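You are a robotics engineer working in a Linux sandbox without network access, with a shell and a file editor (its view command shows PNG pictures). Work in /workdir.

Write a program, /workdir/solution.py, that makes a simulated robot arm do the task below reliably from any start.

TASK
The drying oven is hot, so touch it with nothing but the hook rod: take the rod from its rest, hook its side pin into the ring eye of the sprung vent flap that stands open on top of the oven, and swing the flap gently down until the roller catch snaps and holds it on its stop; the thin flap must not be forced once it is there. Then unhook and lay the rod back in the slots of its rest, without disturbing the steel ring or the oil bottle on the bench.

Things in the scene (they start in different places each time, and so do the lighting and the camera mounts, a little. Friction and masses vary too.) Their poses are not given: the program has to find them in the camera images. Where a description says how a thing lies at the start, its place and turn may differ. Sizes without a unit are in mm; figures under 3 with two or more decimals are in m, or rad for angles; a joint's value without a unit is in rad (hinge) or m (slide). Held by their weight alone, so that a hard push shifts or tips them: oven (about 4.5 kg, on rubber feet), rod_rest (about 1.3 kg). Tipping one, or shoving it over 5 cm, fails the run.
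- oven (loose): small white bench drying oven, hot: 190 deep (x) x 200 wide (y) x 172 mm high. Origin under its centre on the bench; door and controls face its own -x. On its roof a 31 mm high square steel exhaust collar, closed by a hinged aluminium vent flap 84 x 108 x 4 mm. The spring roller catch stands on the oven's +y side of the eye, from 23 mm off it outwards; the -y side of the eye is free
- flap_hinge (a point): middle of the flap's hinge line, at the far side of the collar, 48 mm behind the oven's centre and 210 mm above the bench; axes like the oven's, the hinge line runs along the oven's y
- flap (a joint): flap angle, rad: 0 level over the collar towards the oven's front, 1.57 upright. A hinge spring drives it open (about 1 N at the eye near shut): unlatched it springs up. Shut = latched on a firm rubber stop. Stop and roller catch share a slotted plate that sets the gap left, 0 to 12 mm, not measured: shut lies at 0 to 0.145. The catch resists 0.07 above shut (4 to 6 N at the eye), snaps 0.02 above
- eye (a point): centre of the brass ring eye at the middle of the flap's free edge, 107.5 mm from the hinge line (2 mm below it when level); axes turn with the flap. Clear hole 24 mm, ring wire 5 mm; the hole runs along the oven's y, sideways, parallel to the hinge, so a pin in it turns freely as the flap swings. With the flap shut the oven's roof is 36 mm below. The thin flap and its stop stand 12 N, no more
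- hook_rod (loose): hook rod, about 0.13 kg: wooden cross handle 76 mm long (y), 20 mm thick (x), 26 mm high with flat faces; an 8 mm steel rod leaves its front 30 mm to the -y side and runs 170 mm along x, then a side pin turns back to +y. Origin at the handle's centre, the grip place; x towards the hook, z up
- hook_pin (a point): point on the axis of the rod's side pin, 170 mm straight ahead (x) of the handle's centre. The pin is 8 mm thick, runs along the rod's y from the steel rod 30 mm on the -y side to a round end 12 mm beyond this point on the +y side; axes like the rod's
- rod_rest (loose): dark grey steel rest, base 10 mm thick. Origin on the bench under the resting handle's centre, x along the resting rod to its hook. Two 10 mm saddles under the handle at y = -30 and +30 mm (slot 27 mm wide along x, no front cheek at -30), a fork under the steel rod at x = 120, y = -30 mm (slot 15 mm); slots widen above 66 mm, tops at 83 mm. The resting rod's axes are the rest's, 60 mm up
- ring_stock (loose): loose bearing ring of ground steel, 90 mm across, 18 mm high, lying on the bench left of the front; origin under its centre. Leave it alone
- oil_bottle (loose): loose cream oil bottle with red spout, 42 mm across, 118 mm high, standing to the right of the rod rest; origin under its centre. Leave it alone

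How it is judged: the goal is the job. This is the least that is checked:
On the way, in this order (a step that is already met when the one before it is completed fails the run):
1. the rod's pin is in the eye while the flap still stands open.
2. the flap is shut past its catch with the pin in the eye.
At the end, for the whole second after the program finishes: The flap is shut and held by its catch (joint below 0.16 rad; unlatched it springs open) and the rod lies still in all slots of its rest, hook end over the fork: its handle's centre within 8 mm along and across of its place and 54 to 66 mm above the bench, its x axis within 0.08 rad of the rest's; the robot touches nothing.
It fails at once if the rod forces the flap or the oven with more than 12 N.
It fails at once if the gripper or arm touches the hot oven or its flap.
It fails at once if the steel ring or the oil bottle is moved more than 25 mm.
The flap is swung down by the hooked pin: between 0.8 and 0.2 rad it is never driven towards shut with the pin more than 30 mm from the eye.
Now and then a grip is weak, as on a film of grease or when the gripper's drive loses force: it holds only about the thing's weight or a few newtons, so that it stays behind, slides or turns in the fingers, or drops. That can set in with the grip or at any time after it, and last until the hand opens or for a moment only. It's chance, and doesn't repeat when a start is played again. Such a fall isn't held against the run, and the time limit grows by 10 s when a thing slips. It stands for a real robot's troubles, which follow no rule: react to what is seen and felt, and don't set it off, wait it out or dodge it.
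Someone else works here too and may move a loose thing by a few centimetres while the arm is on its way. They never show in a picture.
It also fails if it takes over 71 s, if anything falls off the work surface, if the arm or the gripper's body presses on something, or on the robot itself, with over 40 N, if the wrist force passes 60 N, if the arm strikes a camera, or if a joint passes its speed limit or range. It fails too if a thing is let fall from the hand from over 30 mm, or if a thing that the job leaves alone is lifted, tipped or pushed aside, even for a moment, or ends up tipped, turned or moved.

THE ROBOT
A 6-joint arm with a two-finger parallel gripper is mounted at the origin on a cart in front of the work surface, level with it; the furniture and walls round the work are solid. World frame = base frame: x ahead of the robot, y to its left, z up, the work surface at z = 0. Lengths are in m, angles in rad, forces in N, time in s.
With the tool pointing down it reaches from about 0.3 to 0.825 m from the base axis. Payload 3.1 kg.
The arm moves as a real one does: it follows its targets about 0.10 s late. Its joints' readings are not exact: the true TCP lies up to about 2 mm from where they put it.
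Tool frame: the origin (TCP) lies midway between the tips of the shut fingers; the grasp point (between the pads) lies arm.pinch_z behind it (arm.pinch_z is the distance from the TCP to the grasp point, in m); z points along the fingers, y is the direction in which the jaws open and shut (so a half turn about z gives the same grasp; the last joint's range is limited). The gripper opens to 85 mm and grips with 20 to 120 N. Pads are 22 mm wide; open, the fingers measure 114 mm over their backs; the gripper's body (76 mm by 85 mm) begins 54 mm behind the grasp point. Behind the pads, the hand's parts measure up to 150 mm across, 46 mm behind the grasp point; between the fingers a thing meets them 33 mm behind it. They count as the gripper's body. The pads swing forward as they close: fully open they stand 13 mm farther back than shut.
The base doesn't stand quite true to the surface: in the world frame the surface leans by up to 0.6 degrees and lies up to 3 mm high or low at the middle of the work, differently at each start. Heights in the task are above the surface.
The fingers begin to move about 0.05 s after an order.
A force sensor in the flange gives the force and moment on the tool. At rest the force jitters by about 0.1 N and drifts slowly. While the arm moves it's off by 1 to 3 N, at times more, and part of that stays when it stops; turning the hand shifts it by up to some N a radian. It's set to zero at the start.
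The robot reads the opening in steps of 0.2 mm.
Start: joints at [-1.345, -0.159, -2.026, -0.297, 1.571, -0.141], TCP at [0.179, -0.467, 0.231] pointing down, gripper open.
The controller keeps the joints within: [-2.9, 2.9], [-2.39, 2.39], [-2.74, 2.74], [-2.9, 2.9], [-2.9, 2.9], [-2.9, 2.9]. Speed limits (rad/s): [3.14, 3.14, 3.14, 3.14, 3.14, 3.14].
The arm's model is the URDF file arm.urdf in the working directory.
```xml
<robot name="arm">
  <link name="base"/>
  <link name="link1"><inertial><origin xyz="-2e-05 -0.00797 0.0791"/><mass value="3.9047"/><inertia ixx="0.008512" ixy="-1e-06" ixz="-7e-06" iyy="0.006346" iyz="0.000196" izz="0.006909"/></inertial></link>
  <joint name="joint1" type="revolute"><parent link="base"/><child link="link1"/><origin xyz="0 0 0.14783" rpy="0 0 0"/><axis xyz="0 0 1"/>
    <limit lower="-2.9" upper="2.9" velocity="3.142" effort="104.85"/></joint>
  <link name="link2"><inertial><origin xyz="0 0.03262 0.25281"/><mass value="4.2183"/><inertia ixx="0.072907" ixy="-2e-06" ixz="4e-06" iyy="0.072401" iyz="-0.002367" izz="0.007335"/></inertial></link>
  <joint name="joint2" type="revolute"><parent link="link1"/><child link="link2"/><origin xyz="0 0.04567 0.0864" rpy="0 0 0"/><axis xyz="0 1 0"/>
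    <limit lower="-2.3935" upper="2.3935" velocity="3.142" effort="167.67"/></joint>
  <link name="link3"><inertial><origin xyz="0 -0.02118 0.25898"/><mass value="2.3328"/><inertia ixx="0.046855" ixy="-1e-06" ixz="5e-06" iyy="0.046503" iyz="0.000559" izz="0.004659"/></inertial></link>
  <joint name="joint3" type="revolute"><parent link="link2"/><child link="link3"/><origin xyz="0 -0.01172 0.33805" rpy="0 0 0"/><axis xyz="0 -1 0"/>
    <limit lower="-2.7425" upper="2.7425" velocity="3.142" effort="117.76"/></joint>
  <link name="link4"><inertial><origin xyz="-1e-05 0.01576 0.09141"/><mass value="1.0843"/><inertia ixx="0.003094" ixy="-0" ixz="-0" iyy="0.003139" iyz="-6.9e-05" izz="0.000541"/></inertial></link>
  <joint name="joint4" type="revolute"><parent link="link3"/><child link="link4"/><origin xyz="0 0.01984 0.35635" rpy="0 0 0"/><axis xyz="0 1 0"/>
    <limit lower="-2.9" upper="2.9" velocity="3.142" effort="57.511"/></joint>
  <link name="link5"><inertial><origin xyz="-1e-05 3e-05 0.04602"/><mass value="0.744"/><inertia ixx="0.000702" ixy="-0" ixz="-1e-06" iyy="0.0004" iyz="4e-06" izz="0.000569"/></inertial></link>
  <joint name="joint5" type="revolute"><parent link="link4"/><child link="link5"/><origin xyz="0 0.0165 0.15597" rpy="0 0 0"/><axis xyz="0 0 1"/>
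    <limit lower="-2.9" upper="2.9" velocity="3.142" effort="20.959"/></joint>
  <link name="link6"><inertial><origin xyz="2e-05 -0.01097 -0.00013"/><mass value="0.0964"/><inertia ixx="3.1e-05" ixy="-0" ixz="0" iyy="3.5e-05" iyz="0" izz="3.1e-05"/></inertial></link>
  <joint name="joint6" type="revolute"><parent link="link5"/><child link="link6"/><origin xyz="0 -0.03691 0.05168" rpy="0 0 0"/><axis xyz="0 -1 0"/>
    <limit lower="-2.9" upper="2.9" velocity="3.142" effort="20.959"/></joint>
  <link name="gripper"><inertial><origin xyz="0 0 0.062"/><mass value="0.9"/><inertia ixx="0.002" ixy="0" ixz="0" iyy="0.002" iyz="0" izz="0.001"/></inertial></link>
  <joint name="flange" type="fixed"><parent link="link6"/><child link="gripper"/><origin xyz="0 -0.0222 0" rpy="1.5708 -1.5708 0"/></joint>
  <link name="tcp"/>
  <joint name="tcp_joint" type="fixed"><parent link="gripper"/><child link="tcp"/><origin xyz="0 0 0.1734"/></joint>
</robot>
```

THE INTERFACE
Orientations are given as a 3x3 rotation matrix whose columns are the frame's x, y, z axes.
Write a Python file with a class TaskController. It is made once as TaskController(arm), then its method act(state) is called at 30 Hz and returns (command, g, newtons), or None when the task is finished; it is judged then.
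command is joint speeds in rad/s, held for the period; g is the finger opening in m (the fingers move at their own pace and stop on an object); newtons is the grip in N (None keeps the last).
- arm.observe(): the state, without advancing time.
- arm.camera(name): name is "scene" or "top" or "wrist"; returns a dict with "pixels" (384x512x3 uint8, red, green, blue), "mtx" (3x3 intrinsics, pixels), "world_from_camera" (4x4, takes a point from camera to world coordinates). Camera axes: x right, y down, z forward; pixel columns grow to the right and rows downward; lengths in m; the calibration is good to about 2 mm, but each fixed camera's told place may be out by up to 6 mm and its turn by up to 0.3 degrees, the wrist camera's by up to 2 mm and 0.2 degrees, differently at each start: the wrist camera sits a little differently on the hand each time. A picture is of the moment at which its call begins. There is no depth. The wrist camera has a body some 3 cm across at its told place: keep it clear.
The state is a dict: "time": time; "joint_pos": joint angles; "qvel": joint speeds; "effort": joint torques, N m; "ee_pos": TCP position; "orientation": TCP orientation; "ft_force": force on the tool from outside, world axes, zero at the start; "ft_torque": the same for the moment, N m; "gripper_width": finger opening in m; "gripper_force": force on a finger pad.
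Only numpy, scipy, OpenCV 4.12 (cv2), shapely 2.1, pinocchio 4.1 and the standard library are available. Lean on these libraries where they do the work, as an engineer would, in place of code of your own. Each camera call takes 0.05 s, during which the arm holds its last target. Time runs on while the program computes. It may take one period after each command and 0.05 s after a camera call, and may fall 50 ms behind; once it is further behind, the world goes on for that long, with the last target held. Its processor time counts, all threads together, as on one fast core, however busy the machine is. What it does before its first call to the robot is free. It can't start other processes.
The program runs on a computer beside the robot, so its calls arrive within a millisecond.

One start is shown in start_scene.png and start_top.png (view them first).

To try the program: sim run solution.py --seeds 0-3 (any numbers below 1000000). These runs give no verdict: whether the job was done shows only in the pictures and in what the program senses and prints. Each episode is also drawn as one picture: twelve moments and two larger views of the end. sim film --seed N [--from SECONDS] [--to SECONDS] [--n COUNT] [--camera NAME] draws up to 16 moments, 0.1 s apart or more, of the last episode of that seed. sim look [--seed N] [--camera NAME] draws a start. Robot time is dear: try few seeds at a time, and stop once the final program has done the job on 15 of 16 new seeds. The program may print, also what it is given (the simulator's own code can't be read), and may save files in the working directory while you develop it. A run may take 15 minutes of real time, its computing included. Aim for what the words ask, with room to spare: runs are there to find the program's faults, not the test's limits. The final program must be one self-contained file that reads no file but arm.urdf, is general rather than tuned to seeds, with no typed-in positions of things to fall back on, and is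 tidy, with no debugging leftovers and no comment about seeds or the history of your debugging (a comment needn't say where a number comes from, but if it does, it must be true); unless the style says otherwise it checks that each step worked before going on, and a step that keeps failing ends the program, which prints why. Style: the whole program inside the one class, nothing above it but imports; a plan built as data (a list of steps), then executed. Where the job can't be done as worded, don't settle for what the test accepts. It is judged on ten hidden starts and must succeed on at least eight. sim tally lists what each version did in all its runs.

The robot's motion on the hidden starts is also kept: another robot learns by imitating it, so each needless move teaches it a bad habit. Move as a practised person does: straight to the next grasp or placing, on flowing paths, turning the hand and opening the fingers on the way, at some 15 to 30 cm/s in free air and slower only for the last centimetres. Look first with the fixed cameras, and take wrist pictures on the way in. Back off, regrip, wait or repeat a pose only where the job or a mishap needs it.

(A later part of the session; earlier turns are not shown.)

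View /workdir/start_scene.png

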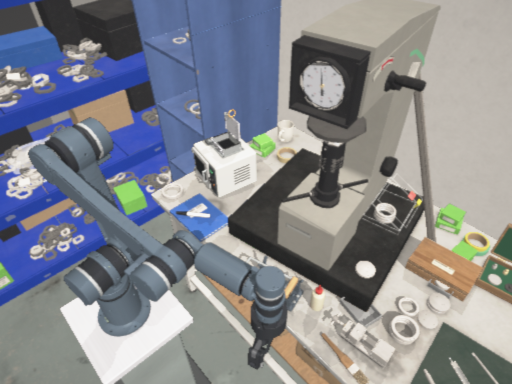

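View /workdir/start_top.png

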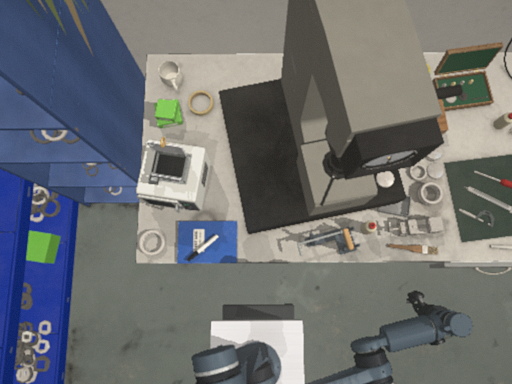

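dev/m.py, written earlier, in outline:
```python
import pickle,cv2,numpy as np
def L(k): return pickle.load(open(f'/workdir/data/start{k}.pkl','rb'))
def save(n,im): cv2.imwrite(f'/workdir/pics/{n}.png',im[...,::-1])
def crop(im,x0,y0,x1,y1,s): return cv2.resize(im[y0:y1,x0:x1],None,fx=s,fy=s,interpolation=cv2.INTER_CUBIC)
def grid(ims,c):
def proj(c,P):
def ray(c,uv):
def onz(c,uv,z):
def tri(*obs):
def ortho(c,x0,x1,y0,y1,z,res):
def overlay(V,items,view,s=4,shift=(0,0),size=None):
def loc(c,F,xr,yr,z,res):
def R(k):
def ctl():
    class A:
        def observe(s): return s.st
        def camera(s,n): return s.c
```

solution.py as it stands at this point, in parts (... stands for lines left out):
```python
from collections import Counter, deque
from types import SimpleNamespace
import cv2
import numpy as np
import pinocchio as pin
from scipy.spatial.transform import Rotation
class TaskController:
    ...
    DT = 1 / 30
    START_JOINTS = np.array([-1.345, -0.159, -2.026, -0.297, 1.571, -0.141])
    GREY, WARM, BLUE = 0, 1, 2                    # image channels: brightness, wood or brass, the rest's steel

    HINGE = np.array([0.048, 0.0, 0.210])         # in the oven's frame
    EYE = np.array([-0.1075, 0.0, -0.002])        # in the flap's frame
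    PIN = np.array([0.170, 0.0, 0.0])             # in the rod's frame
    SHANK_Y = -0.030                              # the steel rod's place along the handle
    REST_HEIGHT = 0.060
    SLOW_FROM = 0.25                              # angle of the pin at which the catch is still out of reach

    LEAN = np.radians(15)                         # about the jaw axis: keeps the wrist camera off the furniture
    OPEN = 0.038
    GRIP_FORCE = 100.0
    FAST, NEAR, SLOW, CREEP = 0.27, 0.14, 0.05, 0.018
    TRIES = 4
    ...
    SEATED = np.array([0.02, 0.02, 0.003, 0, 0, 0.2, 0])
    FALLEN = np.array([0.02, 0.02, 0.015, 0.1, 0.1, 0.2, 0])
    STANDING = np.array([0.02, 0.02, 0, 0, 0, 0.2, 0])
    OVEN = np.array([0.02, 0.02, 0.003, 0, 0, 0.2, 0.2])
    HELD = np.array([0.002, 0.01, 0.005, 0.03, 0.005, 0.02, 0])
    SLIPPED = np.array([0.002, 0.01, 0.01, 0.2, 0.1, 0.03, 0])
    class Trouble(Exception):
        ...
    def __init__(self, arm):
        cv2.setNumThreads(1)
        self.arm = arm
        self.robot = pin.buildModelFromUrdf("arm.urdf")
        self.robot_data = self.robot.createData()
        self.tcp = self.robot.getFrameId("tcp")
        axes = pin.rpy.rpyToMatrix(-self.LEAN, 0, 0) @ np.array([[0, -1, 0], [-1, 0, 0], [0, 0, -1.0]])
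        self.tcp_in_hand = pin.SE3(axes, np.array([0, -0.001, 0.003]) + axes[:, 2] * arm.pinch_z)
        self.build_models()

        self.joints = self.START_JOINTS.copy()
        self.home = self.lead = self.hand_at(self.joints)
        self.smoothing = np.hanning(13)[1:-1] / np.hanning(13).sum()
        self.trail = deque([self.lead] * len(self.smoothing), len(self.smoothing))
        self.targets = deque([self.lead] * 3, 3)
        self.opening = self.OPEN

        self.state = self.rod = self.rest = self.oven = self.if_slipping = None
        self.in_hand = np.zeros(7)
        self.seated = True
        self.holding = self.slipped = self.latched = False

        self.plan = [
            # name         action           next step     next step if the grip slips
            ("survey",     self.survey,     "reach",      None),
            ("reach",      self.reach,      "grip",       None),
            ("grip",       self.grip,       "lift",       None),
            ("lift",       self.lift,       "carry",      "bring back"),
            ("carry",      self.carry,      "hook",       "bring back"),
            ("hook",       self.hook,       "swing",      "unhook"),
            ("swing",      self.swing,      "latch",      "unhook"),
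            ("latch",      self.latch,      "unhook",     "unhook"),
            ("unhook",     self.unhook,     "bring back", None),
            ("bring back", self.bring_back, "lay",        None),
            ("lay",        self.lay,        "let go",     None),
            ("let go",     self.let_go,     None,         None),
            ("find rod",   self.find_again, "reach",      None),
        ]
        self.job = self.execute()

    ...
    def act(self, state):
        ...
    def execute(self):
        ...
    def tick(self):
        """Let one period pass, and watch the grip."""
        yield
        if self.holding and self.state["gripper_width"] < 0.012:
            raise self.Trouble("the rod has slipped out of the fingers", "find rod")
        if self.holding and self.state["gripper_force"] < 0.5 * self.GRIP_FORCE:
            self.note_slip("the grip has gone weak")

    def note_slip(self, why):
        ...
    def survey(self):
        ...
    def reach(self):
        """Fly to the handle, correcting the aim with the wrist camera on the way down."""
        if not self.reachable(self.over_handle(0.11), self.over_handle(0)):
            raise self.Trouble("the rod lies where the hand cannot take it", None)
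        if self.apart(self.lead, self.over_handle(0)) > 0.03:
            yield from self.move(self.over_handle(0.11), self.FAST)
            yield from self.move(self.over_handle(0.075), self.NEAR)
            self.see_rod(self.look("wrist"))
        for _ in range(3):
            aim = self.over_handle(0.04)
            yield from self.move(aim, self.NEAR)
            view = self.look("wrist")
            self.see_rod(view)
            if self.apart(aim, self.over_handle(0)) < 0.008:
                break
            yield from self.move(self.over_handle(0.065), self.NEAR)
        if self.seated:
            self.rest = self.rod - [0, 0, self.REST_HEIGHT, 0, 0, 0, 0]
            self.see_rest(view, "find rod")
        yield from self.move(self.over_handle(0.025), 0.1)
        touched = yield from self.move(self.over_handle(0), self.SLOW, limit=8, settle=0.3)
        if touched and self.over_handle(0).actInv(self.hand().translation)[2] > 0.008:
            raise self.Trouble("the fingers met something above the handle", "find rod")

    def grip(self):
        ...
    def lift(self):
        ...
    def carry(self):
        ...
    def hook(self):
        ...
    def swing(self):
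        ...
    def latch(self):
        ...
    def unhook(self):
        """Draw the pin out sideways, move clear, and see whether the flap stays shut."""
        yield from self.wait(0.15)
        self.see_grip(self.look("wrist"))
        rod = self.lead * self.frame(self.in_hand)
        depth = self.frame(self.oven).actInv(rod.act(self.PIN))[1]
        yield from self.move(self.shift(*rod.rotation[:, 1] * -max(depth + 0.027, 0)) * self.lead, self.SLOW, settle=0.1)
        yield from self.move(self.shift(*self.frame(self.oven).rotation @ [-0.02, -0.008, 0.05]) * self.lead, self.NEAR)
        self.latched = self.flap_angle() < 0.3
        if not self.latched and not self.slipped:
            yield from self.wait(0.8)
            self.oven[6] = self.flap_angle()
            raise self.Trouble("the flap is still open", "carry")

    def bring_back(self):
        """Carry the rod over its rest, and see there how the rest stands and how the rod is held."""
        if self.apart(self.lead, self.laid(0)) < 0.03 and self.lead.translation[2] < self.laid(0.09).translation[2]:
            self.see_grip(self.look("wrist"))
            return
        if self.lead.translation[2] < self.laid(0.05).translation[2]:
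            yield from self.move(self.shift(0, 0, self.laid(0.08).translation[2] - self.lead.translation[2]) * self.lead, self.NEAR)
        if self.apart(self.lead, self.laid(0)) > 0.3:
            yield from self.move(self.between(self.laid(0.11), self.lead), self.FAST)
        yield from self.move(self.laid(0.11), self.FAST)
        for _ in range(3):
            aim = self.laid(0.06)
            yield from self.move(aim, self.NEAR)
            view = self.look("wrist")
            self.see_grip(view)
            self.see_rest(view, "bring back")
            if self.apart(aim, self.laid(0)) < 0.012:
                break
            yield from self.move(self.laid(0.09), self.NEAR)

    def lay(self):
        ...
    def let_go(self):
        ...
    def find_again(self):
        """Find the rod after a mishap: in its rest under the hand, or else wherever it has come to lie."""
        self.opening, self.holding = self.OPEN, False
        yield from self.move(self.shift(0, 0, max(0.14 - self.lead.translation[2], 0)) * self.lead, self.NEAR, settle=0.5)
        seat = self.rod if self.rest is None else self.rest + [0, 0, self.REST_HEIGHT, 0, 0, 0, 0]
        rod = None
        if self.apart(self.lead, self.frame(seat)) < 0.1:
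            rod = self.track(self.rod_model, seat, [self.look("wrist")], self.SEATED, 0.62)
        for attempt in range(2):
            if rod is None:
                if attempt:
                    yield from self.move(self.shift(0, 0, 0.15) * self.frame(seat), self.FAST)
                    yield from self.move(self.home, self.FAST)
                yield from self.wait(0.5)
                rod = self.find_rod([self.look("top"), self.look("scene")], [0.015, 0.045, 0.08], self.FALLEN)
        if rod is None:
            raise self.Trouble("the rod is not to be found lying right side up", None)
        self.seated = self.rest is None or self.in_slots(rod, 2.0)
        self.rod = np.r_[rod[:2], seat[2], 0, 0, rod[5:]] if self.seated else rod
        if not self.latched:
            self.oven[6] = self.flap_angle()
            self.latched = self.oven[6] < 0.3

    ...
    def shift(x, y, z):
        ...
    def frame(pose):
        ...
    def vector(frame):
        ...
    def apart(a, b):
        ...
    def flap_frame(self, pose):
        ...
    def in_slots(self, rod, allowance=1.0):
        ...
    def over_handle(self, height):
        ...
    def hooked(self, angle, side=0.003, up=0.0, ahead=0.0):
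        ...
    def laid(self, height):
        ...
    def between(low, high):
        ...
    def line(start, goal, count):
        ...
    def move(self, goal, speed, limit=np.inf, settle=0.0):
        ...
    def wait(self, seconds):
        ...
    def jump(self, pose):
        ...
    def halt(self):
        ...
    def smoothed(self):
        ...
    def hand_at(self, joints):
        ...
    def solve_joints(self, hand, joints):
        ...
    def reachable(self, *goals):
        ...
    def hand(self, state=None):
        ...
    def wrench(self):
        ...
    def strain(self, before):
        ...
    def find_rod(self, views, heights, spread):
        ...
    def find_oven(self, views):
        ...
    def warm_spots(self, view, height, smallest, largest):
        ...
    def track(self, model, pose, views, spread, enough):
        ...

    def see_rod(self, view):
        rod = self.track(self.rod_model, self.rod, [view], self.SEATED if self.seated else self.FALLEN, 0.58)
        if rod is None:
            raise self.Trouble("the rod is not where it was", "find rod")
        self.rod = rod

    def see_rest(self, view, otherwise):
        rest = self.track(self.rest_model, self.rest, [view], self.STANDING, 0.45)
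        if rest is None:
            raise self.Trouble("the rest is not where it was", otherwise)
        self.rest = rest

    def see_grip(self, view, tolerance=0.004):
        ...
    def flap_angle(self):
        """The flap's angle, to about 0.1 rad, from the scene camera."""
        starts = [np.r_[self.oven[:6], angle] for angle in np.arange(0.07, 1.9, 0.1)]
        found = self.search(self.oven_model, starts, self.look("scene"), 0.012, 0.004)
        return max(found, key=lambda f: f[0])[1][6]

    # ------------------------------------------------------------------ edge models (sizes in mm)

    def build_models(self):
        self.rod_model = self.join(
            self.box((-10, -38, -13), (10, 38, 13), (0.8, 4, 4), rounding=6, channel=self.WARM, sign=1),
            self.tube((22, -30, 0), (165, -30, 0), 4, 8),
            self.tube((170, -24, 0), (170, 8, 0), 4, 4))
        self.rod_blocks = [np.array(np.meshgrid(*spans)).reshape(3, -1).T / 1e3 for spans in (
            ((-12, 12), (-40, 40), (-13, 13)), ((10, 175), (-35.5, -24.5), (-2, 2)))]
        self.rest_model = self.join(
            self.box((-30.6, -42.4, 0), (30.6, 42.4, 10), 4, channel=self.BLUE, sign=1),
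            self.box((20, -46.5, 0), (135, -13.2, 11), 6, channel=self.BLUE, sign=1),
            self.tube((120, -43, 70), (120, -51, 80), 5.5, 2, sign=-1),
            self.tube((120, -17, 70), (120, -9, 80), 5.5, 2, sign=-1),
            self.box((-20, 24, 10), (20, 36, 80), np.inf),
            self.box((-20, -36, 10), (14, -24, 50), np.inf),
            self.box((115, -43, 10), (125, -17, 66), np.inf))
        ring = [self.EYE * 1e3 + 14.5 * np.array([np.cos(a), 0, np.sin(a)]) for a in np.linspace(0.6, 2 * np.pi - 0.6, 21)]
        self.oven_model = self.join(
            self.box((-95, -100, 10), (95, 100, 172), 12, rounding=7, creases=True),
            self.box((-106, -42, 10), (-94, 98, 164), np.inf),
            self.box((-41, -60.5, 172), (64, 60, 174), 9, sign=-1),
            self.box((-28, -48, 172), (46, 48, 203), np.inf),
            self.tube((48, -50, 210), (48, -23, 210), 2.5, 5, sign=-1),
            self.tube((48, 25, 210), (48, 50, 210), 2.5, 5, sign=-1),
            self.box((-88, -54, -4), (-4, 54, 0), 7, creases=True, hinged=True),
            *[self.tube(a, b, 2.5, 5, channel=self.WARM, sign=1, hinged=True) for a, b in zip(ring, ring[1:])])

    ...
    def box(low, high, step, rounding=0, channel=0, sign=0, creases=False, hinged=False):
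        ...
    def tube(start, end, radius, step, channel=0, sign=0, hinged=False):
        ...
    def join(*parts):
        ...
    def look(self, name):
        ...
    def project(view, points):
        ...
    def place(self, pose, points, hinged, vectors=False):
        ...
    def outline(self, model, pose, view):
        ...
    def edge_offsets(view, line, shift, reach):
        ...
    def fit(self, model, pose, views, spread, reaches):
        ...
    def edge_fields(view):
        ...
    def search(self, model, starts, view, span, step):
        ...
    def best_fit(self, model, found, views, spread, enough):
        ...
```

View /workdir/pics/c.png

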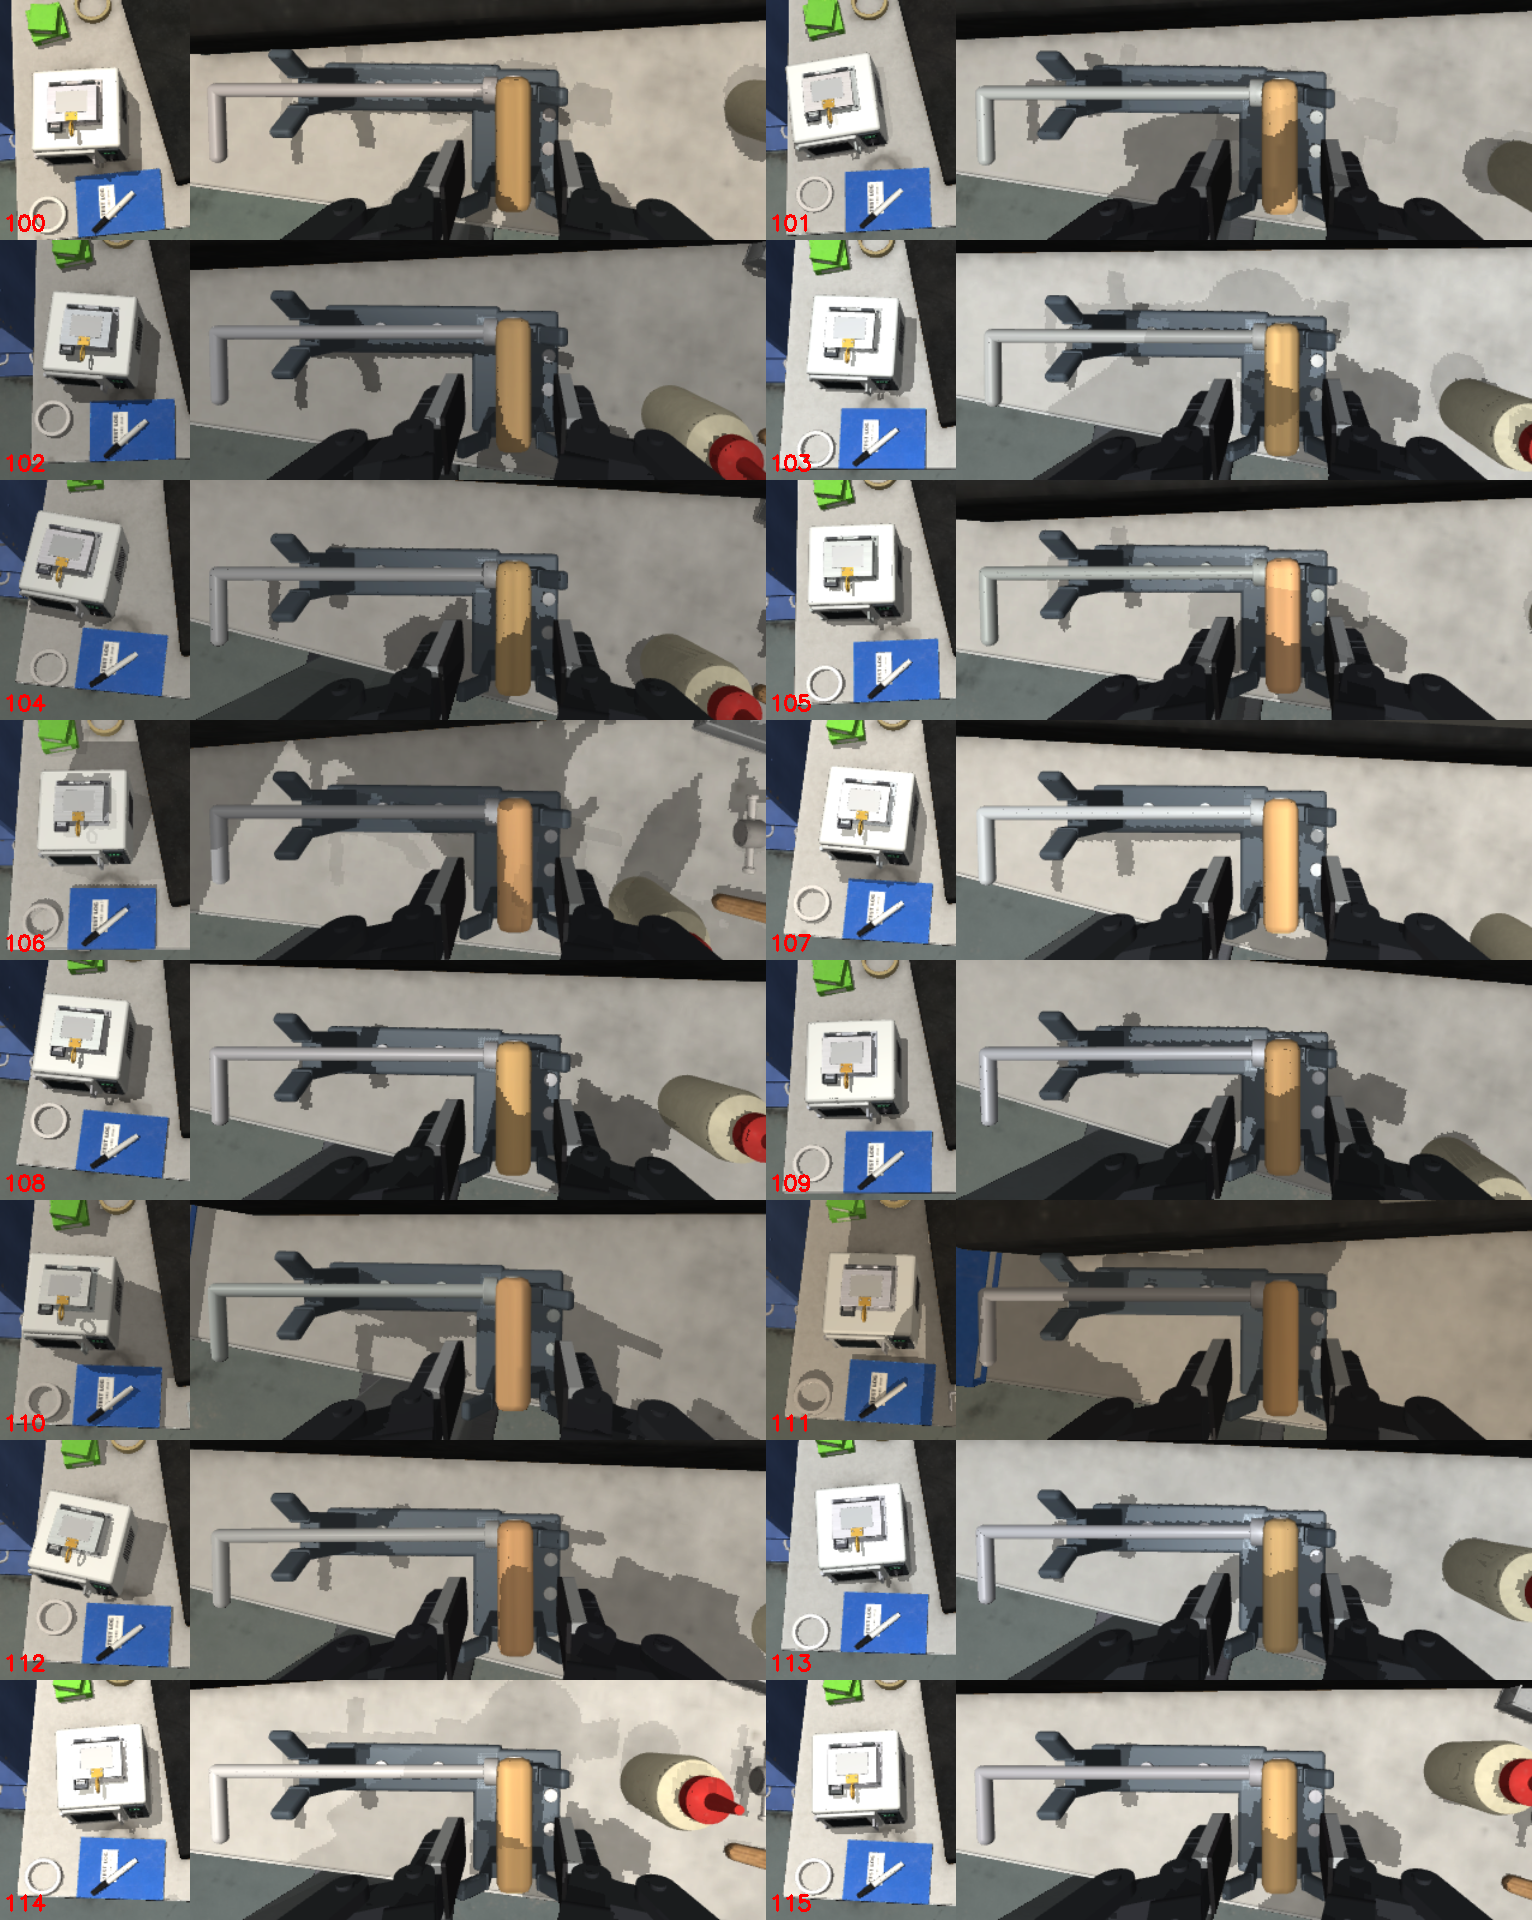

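```bash
cd /workdir/dev; cat > t15.py <<'E'
from m import *
import sys
C,view=ctl();ims=[]
hs=C.join(C.box((-10,-38,-13),(10,38,13),(0.8,4,4),rounding=6,channel=1,sign=1),C.tube((22,-30,0),(165,-30,0),4,8))
O=[]
for k in list(range(7,15))+list(range(16,30)):
    r=R(k);t=[t for t in r['ticks'] if t[1]=='let go'];last=max(i for i in range(len(t)) if t[i][0]['gripper_width']<.02)
    C.state=t[last][0];ih=np.mean([f[5] for f in r['fits'] if np.linalg.norm(f[5][:3])<.1][-4:],0);z=C.hand().act(ih[:3])[2]
    idx=[i for i,p in enumerate(r['pics']) if p[0]=='wrist'];o=[]
    for i in (idx[0],idx[1],idx[-1]):
        f=max([f for f in r['fits'] if f[3]==i+1 and f[2]=='rod_model'],key=lambda f:f[6]);v=view(*r['pics'][i]);x=f[5].copy();x[2]=.06
        y,_=C.fit(hs,x,[v],C.SEATED,(4,3,2,2));w,_=C.fit(C.rest_model,x-[0,0,.06,0,0,0,0],[v],C.SEATED,(4,3,3,2,2))
        o+=[f[5][2]-z,y[2]-z,w[2]+.06-z]
        if abs(f[5][2]-z)>.005: ims.append(overlay(C,[(C.rod_model,f[5])],v,size=(800,360)))
    O.append(o);print(k,round(z*1e3,1),(np.array(o)*1e3).round(1), 'oven shift',(max([f for f in r['fits'] if f[2]=='oven_model' and f[1]=='carry'],key=lambda f:f[6])[5]-max([f for f in r['fits'] if f[2]=='oven_model' and f[1]=='survey'],key=lambda f:f[6])[5])[:2].round(3))
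print(np.mean(O,0)*1e3,np.std(O,0)*1e3);save('b',grid(ims,2))
E
python3 t15.py
```

View /workdir/pics/b.png

```text
7 56.7 [ 0.1 -2.  -1.3  0.2 -2.1 -1.7  0.5 -0.9 -1.5] oven shift [0.001 0.006]
8 61.4 [ 1.5  0.2 -0.8  1.8  0.6 -0.4  1.6  0.2 -0.2] oven shift [0.008 0.001]
9 55.1 [ 2.7  0.6 -0.4  2.9 -1.1 -0.3 -1.6 -1.4 -0.2] oven shift [0.002 0.   ]
10 56.7 [ 0.5 -0.1 -1.2  1.1 -1.8 -1.6  1.2 -0.2 -1.1] oven shift [-0.002 -0.   ]
11 64.0 [ 0.6 -1.3 -1.7 -3.3 -3.4 -1.6  1.3 -1.9 -1.6] oven shift [-0.001  0.002]
12 58.9 [ 2.7 -0.7 -0.1  2.9 -1.3  0.1  3.1 -0.3  0.1] oven shift [ 0.003 -0.001]
13 58.3 [1.6 0.2 0.5 1.8 0.3 0.6 2.4 0.5 1.1] oven shift [0.    0.003]
14 58.8 [ 1.3 -1.1  0.7  1.4 -0.5  0.7  2.4 -0.3  1.1] oven shift [-0.006 -0.001]
16 57.7 [-6.3 -1.3 -2.8 -7.8 -2.  -0.9  3.1  0.8  1.2] oven shift [0.001 0.011]
17 56.5 [-0.2 -1.7 -0.7  3.2  1.7 -1.3  0.3 -0.3 -1.1] oven shift [ 0.001 -0.008]
18 55.7 [4.3 3.4 1.8 3.8 1.9 1.6 4.3 2.4 1.7] oven shift [0.009 0.   ]
19 64.6 [-0.3 -3.8 -2.8 -0.8 -2.8 -3.  -0.1 -1.9 -2. ] oven shift [-0.006 -0.007]
20 56.4 [ 2.9 -0.   0.4  3.1 -0.5  0.3  3.1  0.5  0.9] oven shift [0.002 0.004]
21 60.5 [-0.6 -0.9 -1.6 -0.5 -2.5 -1.7 -0.2 -2.2 -1.8] oven shift [0.004 0.006]
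22 57.8 [ 1.4 -0.5 -0.3  1.8 -1.6 -0.4 -6.4 -1.2 -0.3] oven shift [-0.001  0.004]
23 65.7 [-3.1 -2.  -2.5 -3.3 -3.8 -2.6 -2.9 -2.8 -2.6] oven shift [0.004 0.008]
24 54.8 [5.4 4.9 3.3 5.6 5.6 3.2 5.  3.3 3.3] oven shift [0.011 0.003]
25 62.2 [-0.  -0.7 -1.   0.  -1.3 -1.1  0.2 -0.5 -0.7] oven shift [-0.003  0.007]
26 59.4 [-3.8 -2.3 -2.5 -3.3 -5.  -3.9 -1.6 -1.8 -2.1] oven shift [-0.003 -0.006]
27 61.5 [ 1.2 -0.8 -0.5  1.2 -2.  -0.3  1.3 -0.2 -0.6] oven shift [-0.005 -0.003]
28 57.2 [-0.1 -0.2  0.1  0.1 -0.3 -0.2  0.3 -0.1 -0.2] oven shift [0.009 0.006]
29 57.1 [ 1.   0.5  0.   1.2  0.4 -0.   1.4 -1.  -0.4] oven shift [0.004 0.001]
[ 0.5784 -0.436  -0.6182  0.5959 -0.9761 -0.6678  0.8562 -0.4116 -0.3263] [2.5167 1.7885 1.4504 2.892  2.1953 1.5076 2.4573 1.3961 1.408 ]
```

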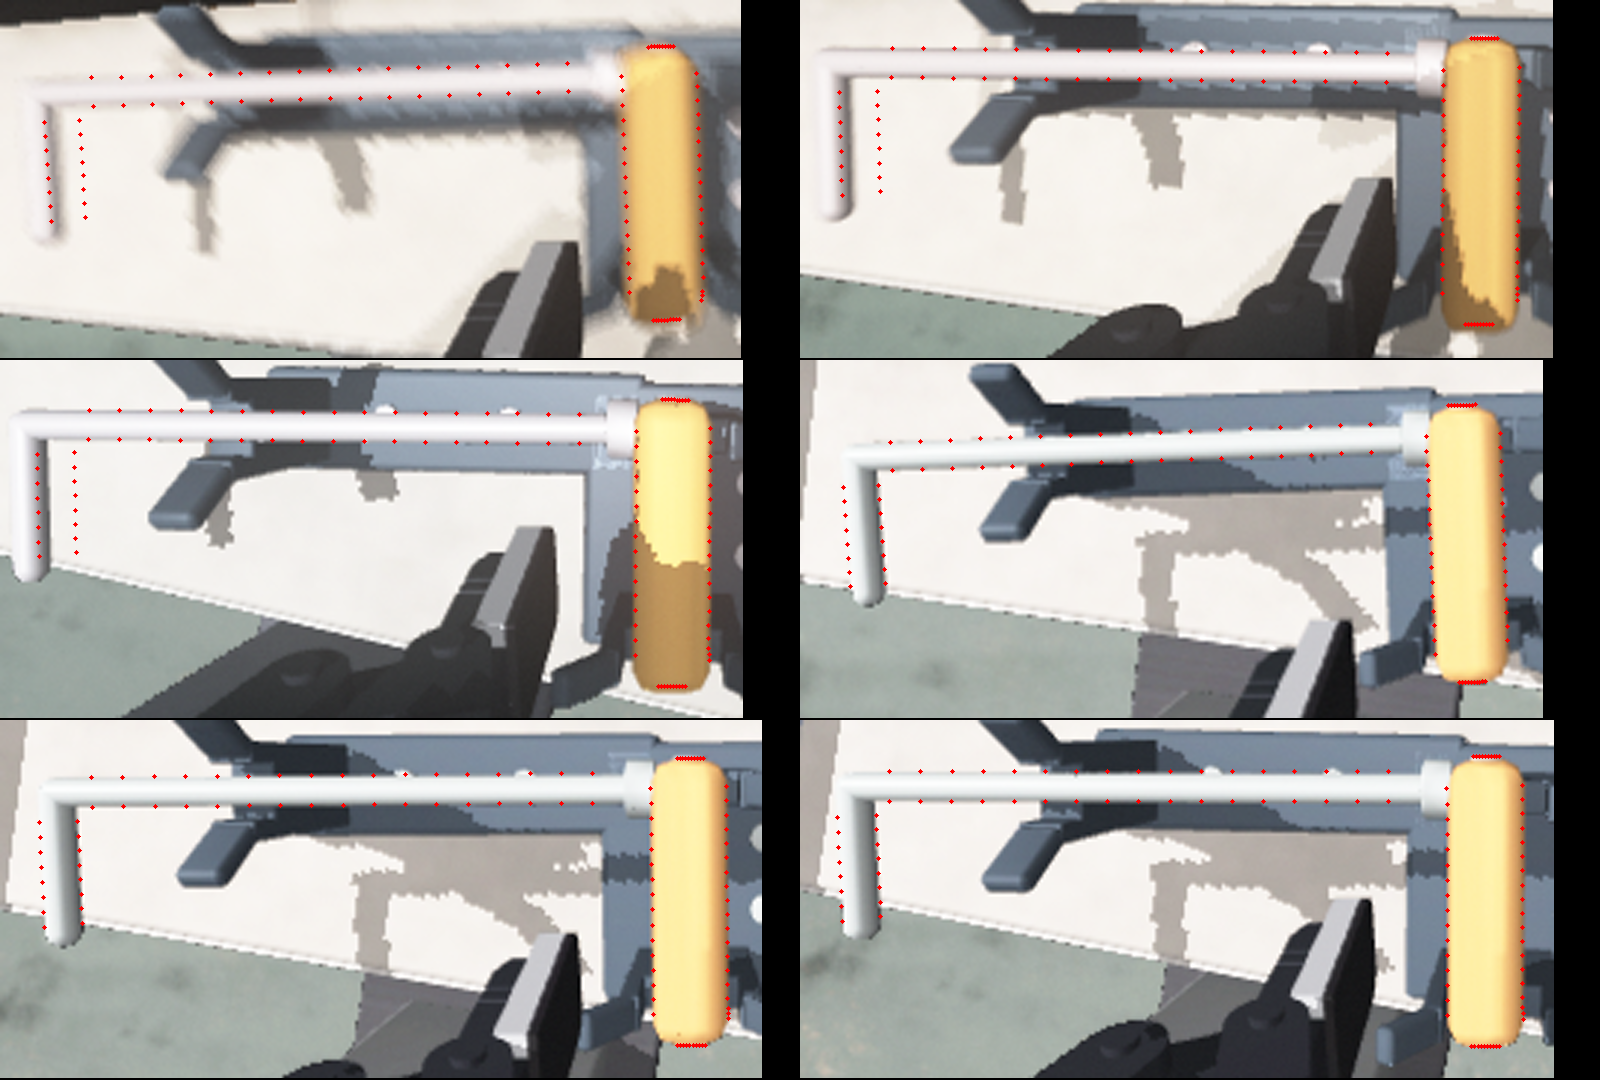

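```bash
cd /workdir; python3 - <<'E'
s=open('solution.py').read()
def rep(a,b):
    global s
    assert a in s,a
    s=s.replace(a,b)
rep("""            self.tube((22, -30, 0), (165, -30, 0), 4, 8),
            self.tube((170, -24, 0), (170, 8, 0), 4, 4))
""","""            self.tube((22, -30, 0), (165, -30, 0), 4, 7))
""")
rep("    def build_models(self):\n","    def build_models(self):\n        # The rod's side pin is left out: its lit side cannot be told from the pale bench.\n")
rep("""            self.rest = self.rod - [0, 0, self.REST_HEIGHT, 0, 0, 0, 0]
            self.see_rest(view, "find rod")
""","""            self.rest = self.rod - [0, 0, self.REST_HEIGHT, 0, 0, 0, 0]
            self.see_rest(view, self.SEATED, "find rod")
            self.rod[2] = self.rest[2] + self.REST_HEIGHT
""")
rep('self.see_rest(view, "bring back")','self.see_rest(view, self.STANDING, "bring back")')
rep("def see_rest(self, view, otherwise):","def see_rest(self, view, spread, otherwise):")
rep("self.rest, [view], self.STANDING, 0.45)","self.rest, [view], spread, 0.45)")
rep("""        if self.holding and self.state["gripper_force"] < 0.5 * self.GRIP_FORCE:
            self.note_slip""","""        weak = self.holding and self.state["gripper_force"] < 0.5 * self.GRIP_FORCE
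        self.weak_for = self.weak_for + self.DT if weak else 0.0
        if self.weak_for > 0.18:
            self.note_slip""")
rep("        self.seated = True\n        self.holding =","        self.weak_for = 0.0\n        self.seated = True\n        self.holding =")
rep("self.latched = self.flap_angle() < 0.3","self.latched = self.flap_angle() < self.SHUT_BELOW")
rep("self.latched = self.oven[6] < 0.3","self.latched = self.oven[6] < self.SHUT_BELOW")
rep("    SLOW_FROM =","    SHUT_BELOW = 0.3                              # an unlatched flap springs well past this angle\n    SLOW_FROM =")
open('solution.py','w').write(s)
E
cd dev; cat > t16.py <<'E'
from m import *
C,view=ctl();O=[];Q=[]
for k in list(range(7,15))+list(range(16,30)):
    r=R(k);t=[t for t in r['ticks'] if t[1]=='let go'];last=max(i for i in range(len(t)) if t[i][0]['gripper_width']<.02)
    C.state=t[last][0];ih=np.mean([f[5] for f in r['fits'] if np.linalg.norm(f[5][:3])<.1][-4:],0);z=C.hand().act(ih[:3])[2]
    idx=[i for i,p in enumerate(r['pics']) if p[0]=='wrist'];o=[];q=[]
    tv=view(*r['pics'][0]);C.rod=C.find_rod([tv],[.06],C.SEATED);q.append(C.fit(C.rod_model,C.rod,[tv],C.SEATED,(2,))[1])
    for i in idx[:2]:
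        v=view(*r['pics'][i]);C.see_rod(v);o.append(C.rod[2]-z);q.append(C.fit(C.rod_model,C.rod,[v],C.SEATED,(2,))[1])
    C.rest=C.rod-[0,0,.06,0,0,0,0];C.see_rest(v,C.SEATED,'');o.append(C.rest[2]+.06-z);q.append(C.fit(C.rest_model,C.rest,[v],C.SEATED,(2,))[1])
    d=C.vector(C.frame(C.rest).inverse()*C.frame(C.rod))[[0,1,5]]
    C.rod=C.rest+[0,0,.06,0,0,0,0];v=view(*r['pics'][idx[-1]]);C.see_rod(v);o.append(C.rod[2]-z);q.append(C.fit(C.rod_model,C.rod,[v],C.SEATED,(2,))[1])
    O.append(o);print(k,(np.array(o)*1e3).round(1),np.round(q,2),(d*1e3).round(1),(C.vector(C.frame(C.rest).inverse()*C.frame(C.rod))[[0,1,2,5]]*1e3).round(1))
print(np.mean(O,0)*1e3,np.std(O,0)*1e3)
E
python3 t16.py
cat > inj.py <<'E'

_Logged = TaskController
class TaskController(_Logged):
    def __init__(s, arm):
        s.did=set(); s.fake=False; s.t0={}
        super().__init__(arm)
    def once(s,n):
        if n in s.did: return False
        s.did.add(n); return True
    def survey(s):
        yield from super().survey()
        if 'moved' in MODE and s.once('sv'):
            s.rod+= [-.015,.032,0,0,0,.15,0]; s.oven+=[-.02,-.03,0,0,0,.12,0]
        if 'other' in MODE and s.once('sv'):
            s.rod+= [-.005,-.035,0,0,0,-.15,0]; s.oven+=[.025,.03,0,0,0,-.15,0]
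    def bring_back(s):
        if 'moved' in MODE and s.once('bb'): s.rest+=[-.015,-.03,0,0,0,-.15,0]
        if 'other' in MODE and s.once('bb'): s.rest+=[0,.04,0,0,0,.15,0]
        yield from super().bring_back()
    def latch(s):
        if 'nolatch' in MODE and s.once('nl'):
            yield from s.wait(.4); return
        yield from super().latch()
    def carry(s):
        if 'bench' in MODE and s.once('b'):
            P=lambda z:s.frame([.40,.10,z,0,0,1.2,0])
            yield from s.move(P(.15),.25); yield from s.move(P(.05),.15); yield from s.move(P(.015),.02,limit=3)
            s.opening=s.OPEN; s.holding=False
            yield from s.wait(.3); yield from s.move(P(.25),.2)
            raise s.Trouble('injected','find rod')
        yield from super().carry()
    def act(s, st):
        s.t0.setdefault(s.cur,st['time'])
        for m in MODE:
            if isinstance(m,tuple) and s.cur==m[1] and st['time']-s.t0[s.cur]>m[2] and s.once(m):
                if m[0]=='weak': s.fake=True
                else: s.drop=st['time']+.25
        if s.opening>0: s.fake=False
        if s.fake: st=dict(st,gripper_force=8.)
        r=super().act(st)
        if r is not None and st['time']<getattr(s,'drop',0): r=(r[0],.04,r[2])
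        return r
E
cat > inj.sh <<'E'
cd /workdir; (cat solution.py dev/wrap.py; echo "MODE=$2"; cat dev/inj.py) > dev/inj_$1.py; sim run dev/inj_$1.py --seeds $1-$1 | grep -v -e printed -e '^1 run' | sed 's/(forces.*limit)//'
E
bash inj.sh 15 "['moved','nolatch']"; bash inj.sh 12 "['other',('weak','swing',.6)]"; bash inj.sh 13 "['bench',('weak','latch',1.2)]"
```

```text
7 [-1.1 -1.9 -1.8 -1.6] [0.95 0.93 0.91 0.85 0.98] [ -0.1   2.  -10.5] [ 0.1 -0.3 60.1  0.1]
8 [-0.6 -0.  -0.6 -0.2] [0.99 0.88 0.93 0.89 0.85] [-0.3  0.8 -5.6] [-0.4 -0.3 60.4  0. ]
9 [-0.3 -1.8 -0.9 -1.6] [0.99 0.9  0.76 0.9  0.89] [ -0.7   1.7 -13.4] [-0.6 -0.2 59.3 -1.1]
10 [-2.2 -2.1 -1.7 -0.5] [0.95 0.96 0.89 0.88 0.89] [ -0.2   1.5 -10.8] [-0.9 -1.1 61.3  1.1]
11 [-1.5 -3.7 -1.6 -1.7] [0.92 0.96 0.96 0.93 0.91] [-0.   1.4 -9. ] [-0.3  0.  59.9 -0.9]
12 [-0.1 -0.9  0.3 -0.4] [0.97 0.97 0.91 0.88 0.88] [ -0.4   1.9 -11.1] [-0.9  0.2 59.3  1.1]
13 [1.  0.3 0.7 0.8] [0.96 0.91 0.94 0.91 0.91] [ 0.3  1.2 -7.5] [-0.3 -0.2 60.1  2.1]
14 [-0.5 -0.2  0.6 -0. ] [0.96 0.79 0.93 0.74 0.83] [ 0.3  1.2 -7.8] [-0.3 -0.5 59.4  0.7]
16 [ 3.8 -1.7 -1.   0.9] [0.93 0.72 0.85 0.83 0.86] [ 0.   0.8 -4.5] [-0.5 -0.6 61.8 -3.3]
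17 [-1.5 -2.9 -2.1 -1.5] [0.98 0.9  0.85 0.78 0.86] [ -0.1   2.  -11.2] [-0.5 -0.3 60.6 -1.3]
18 [2.5 2.2 1.2 1.9] [0.97 0.88 0.96 0.79 0.95] [-0.5  0.8 -5.6] [-1.2 -0.8 60.7 -2.4]
19 [-4.5 -2.5 -2.6 -2.5] [0.97 0.79 0.86 0.91 0.91] [-0.1  0.7 -5.4] [-0.9  0.2 60.   2.9]
20 [ 0.6 -0.8 -0.3 -0.5] [0.91 0.9  0.86 0.67 0.87] [ -0.6   1.6 -10.4] [-0.6 -0.6 59.8 -0. ]
21 [-0.5 -2.2 -1.8 -1.9] [0.96 0.92 0.95 0.9  0.91] [ 0.2  1.2 -8.8] [-0.  -0.4 59.8  1.4]
22 [-1.1 -1.5 -0.4 -1. ] [0.97 0.92 0.92 0.8  0.89] [ -0.    1.9 -11. ] [ 0.1 -0.9 59.4  4.2]
23 [-1.3 -2.8 -2.6 -2.9] [0.99 0.97 0.93 0.87 0.94] [  0.8   1.7 -10.4] [-0.  -0.  59.7 -0.5]
24 [5.8 6.1 3.  3.4] [0.92 0.92 0.89 0.87 0.88] [-0.4  1.  -7.4] [ 2.4 -1.5 60.4  3.7]
25 [-1.4 -1.7 -1.3 -0.5] [0.88 0.81 0.79 0.8  0.82] [ 0.   1.4 -8.6] [-0.3 -0.2 60.8  1.4]
26 [-6.4 -5.4 -4.  -2.7] [0.95 0.75 0.96 0.85 0.95] [ 0.6  1.6 -9.8] [-0.8 -0.4 61.3  6.7]
27 [-0.2 -1.2 -0.1  0.4] [0.97 0.93 0.89 0.9  0.91] [ 0.2  1.3 -7.3] [-0.3 -0.7 60.5  6.8]
28 [-1.  -0.4 -0.2 -0.6] [0.98 0.93 0.94 0.89 0.87] [ 0.6  1.4 -9.1] [-0.2 -0.7 59.6  1.5]
29 [ 1.2  0.7 -0.1 -1. ] [0.97 0.84 0.87 0.93 0.77] [ 0.2  0.7 -5.8] [-0.5 -0.5 59.1  2.6]
[-0.4237 -1.1141 -0.7874 -0.6305] [2.4512 2.2041 1.4733 1.4678]
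seed 15: ran (28.57 s, 0.9 s of it while the program computed)
  peaks : {'wrist_N': 3.84, 'joint_speed': 0.54}
    /workdir/data/run30.pkl
    14.2 s, 'unhook': the flap is still open; going on with 'carry'.
    Done: the flap is latched and the rod lies in its rest.
seed 15 drawn, picture: /workdir/pics/film_50_15.png
seed 12: ran (36.12 s, 0.75 s of it while the program computed)
  peaks : {'wrist_N': 4.99, 'joint_speed': 0.57}
    /workdir/data/run31.pkl
    10.9 s, 'swing': the grip has gone weak; going on with 'unhook'.
    Done: the flap is latched and the rod lies in its rest.
seed 12 drawn, picture: /workdir/pics/film_51_12.png
seed 13: ran (48.0 s, 0.83 s of it while the program computed)
  peaks : {'wrist_N': 13.19, 'joint_speed': 0.52}
    /workdir/data/run32.pkl
    9.5 s, 'carry': injected; going on with 'find rod'.
    24.0 s, 'swing': the grip has gone weak; going on with 'unhook'.
    40.0 s, 'latch': the grip has gone weak; going on with 'unhook'.
    Done: the flap is latched and the rod lies in its rest.
seed 13 drawn, picture: /workdir/pics/film_52_13.png
```

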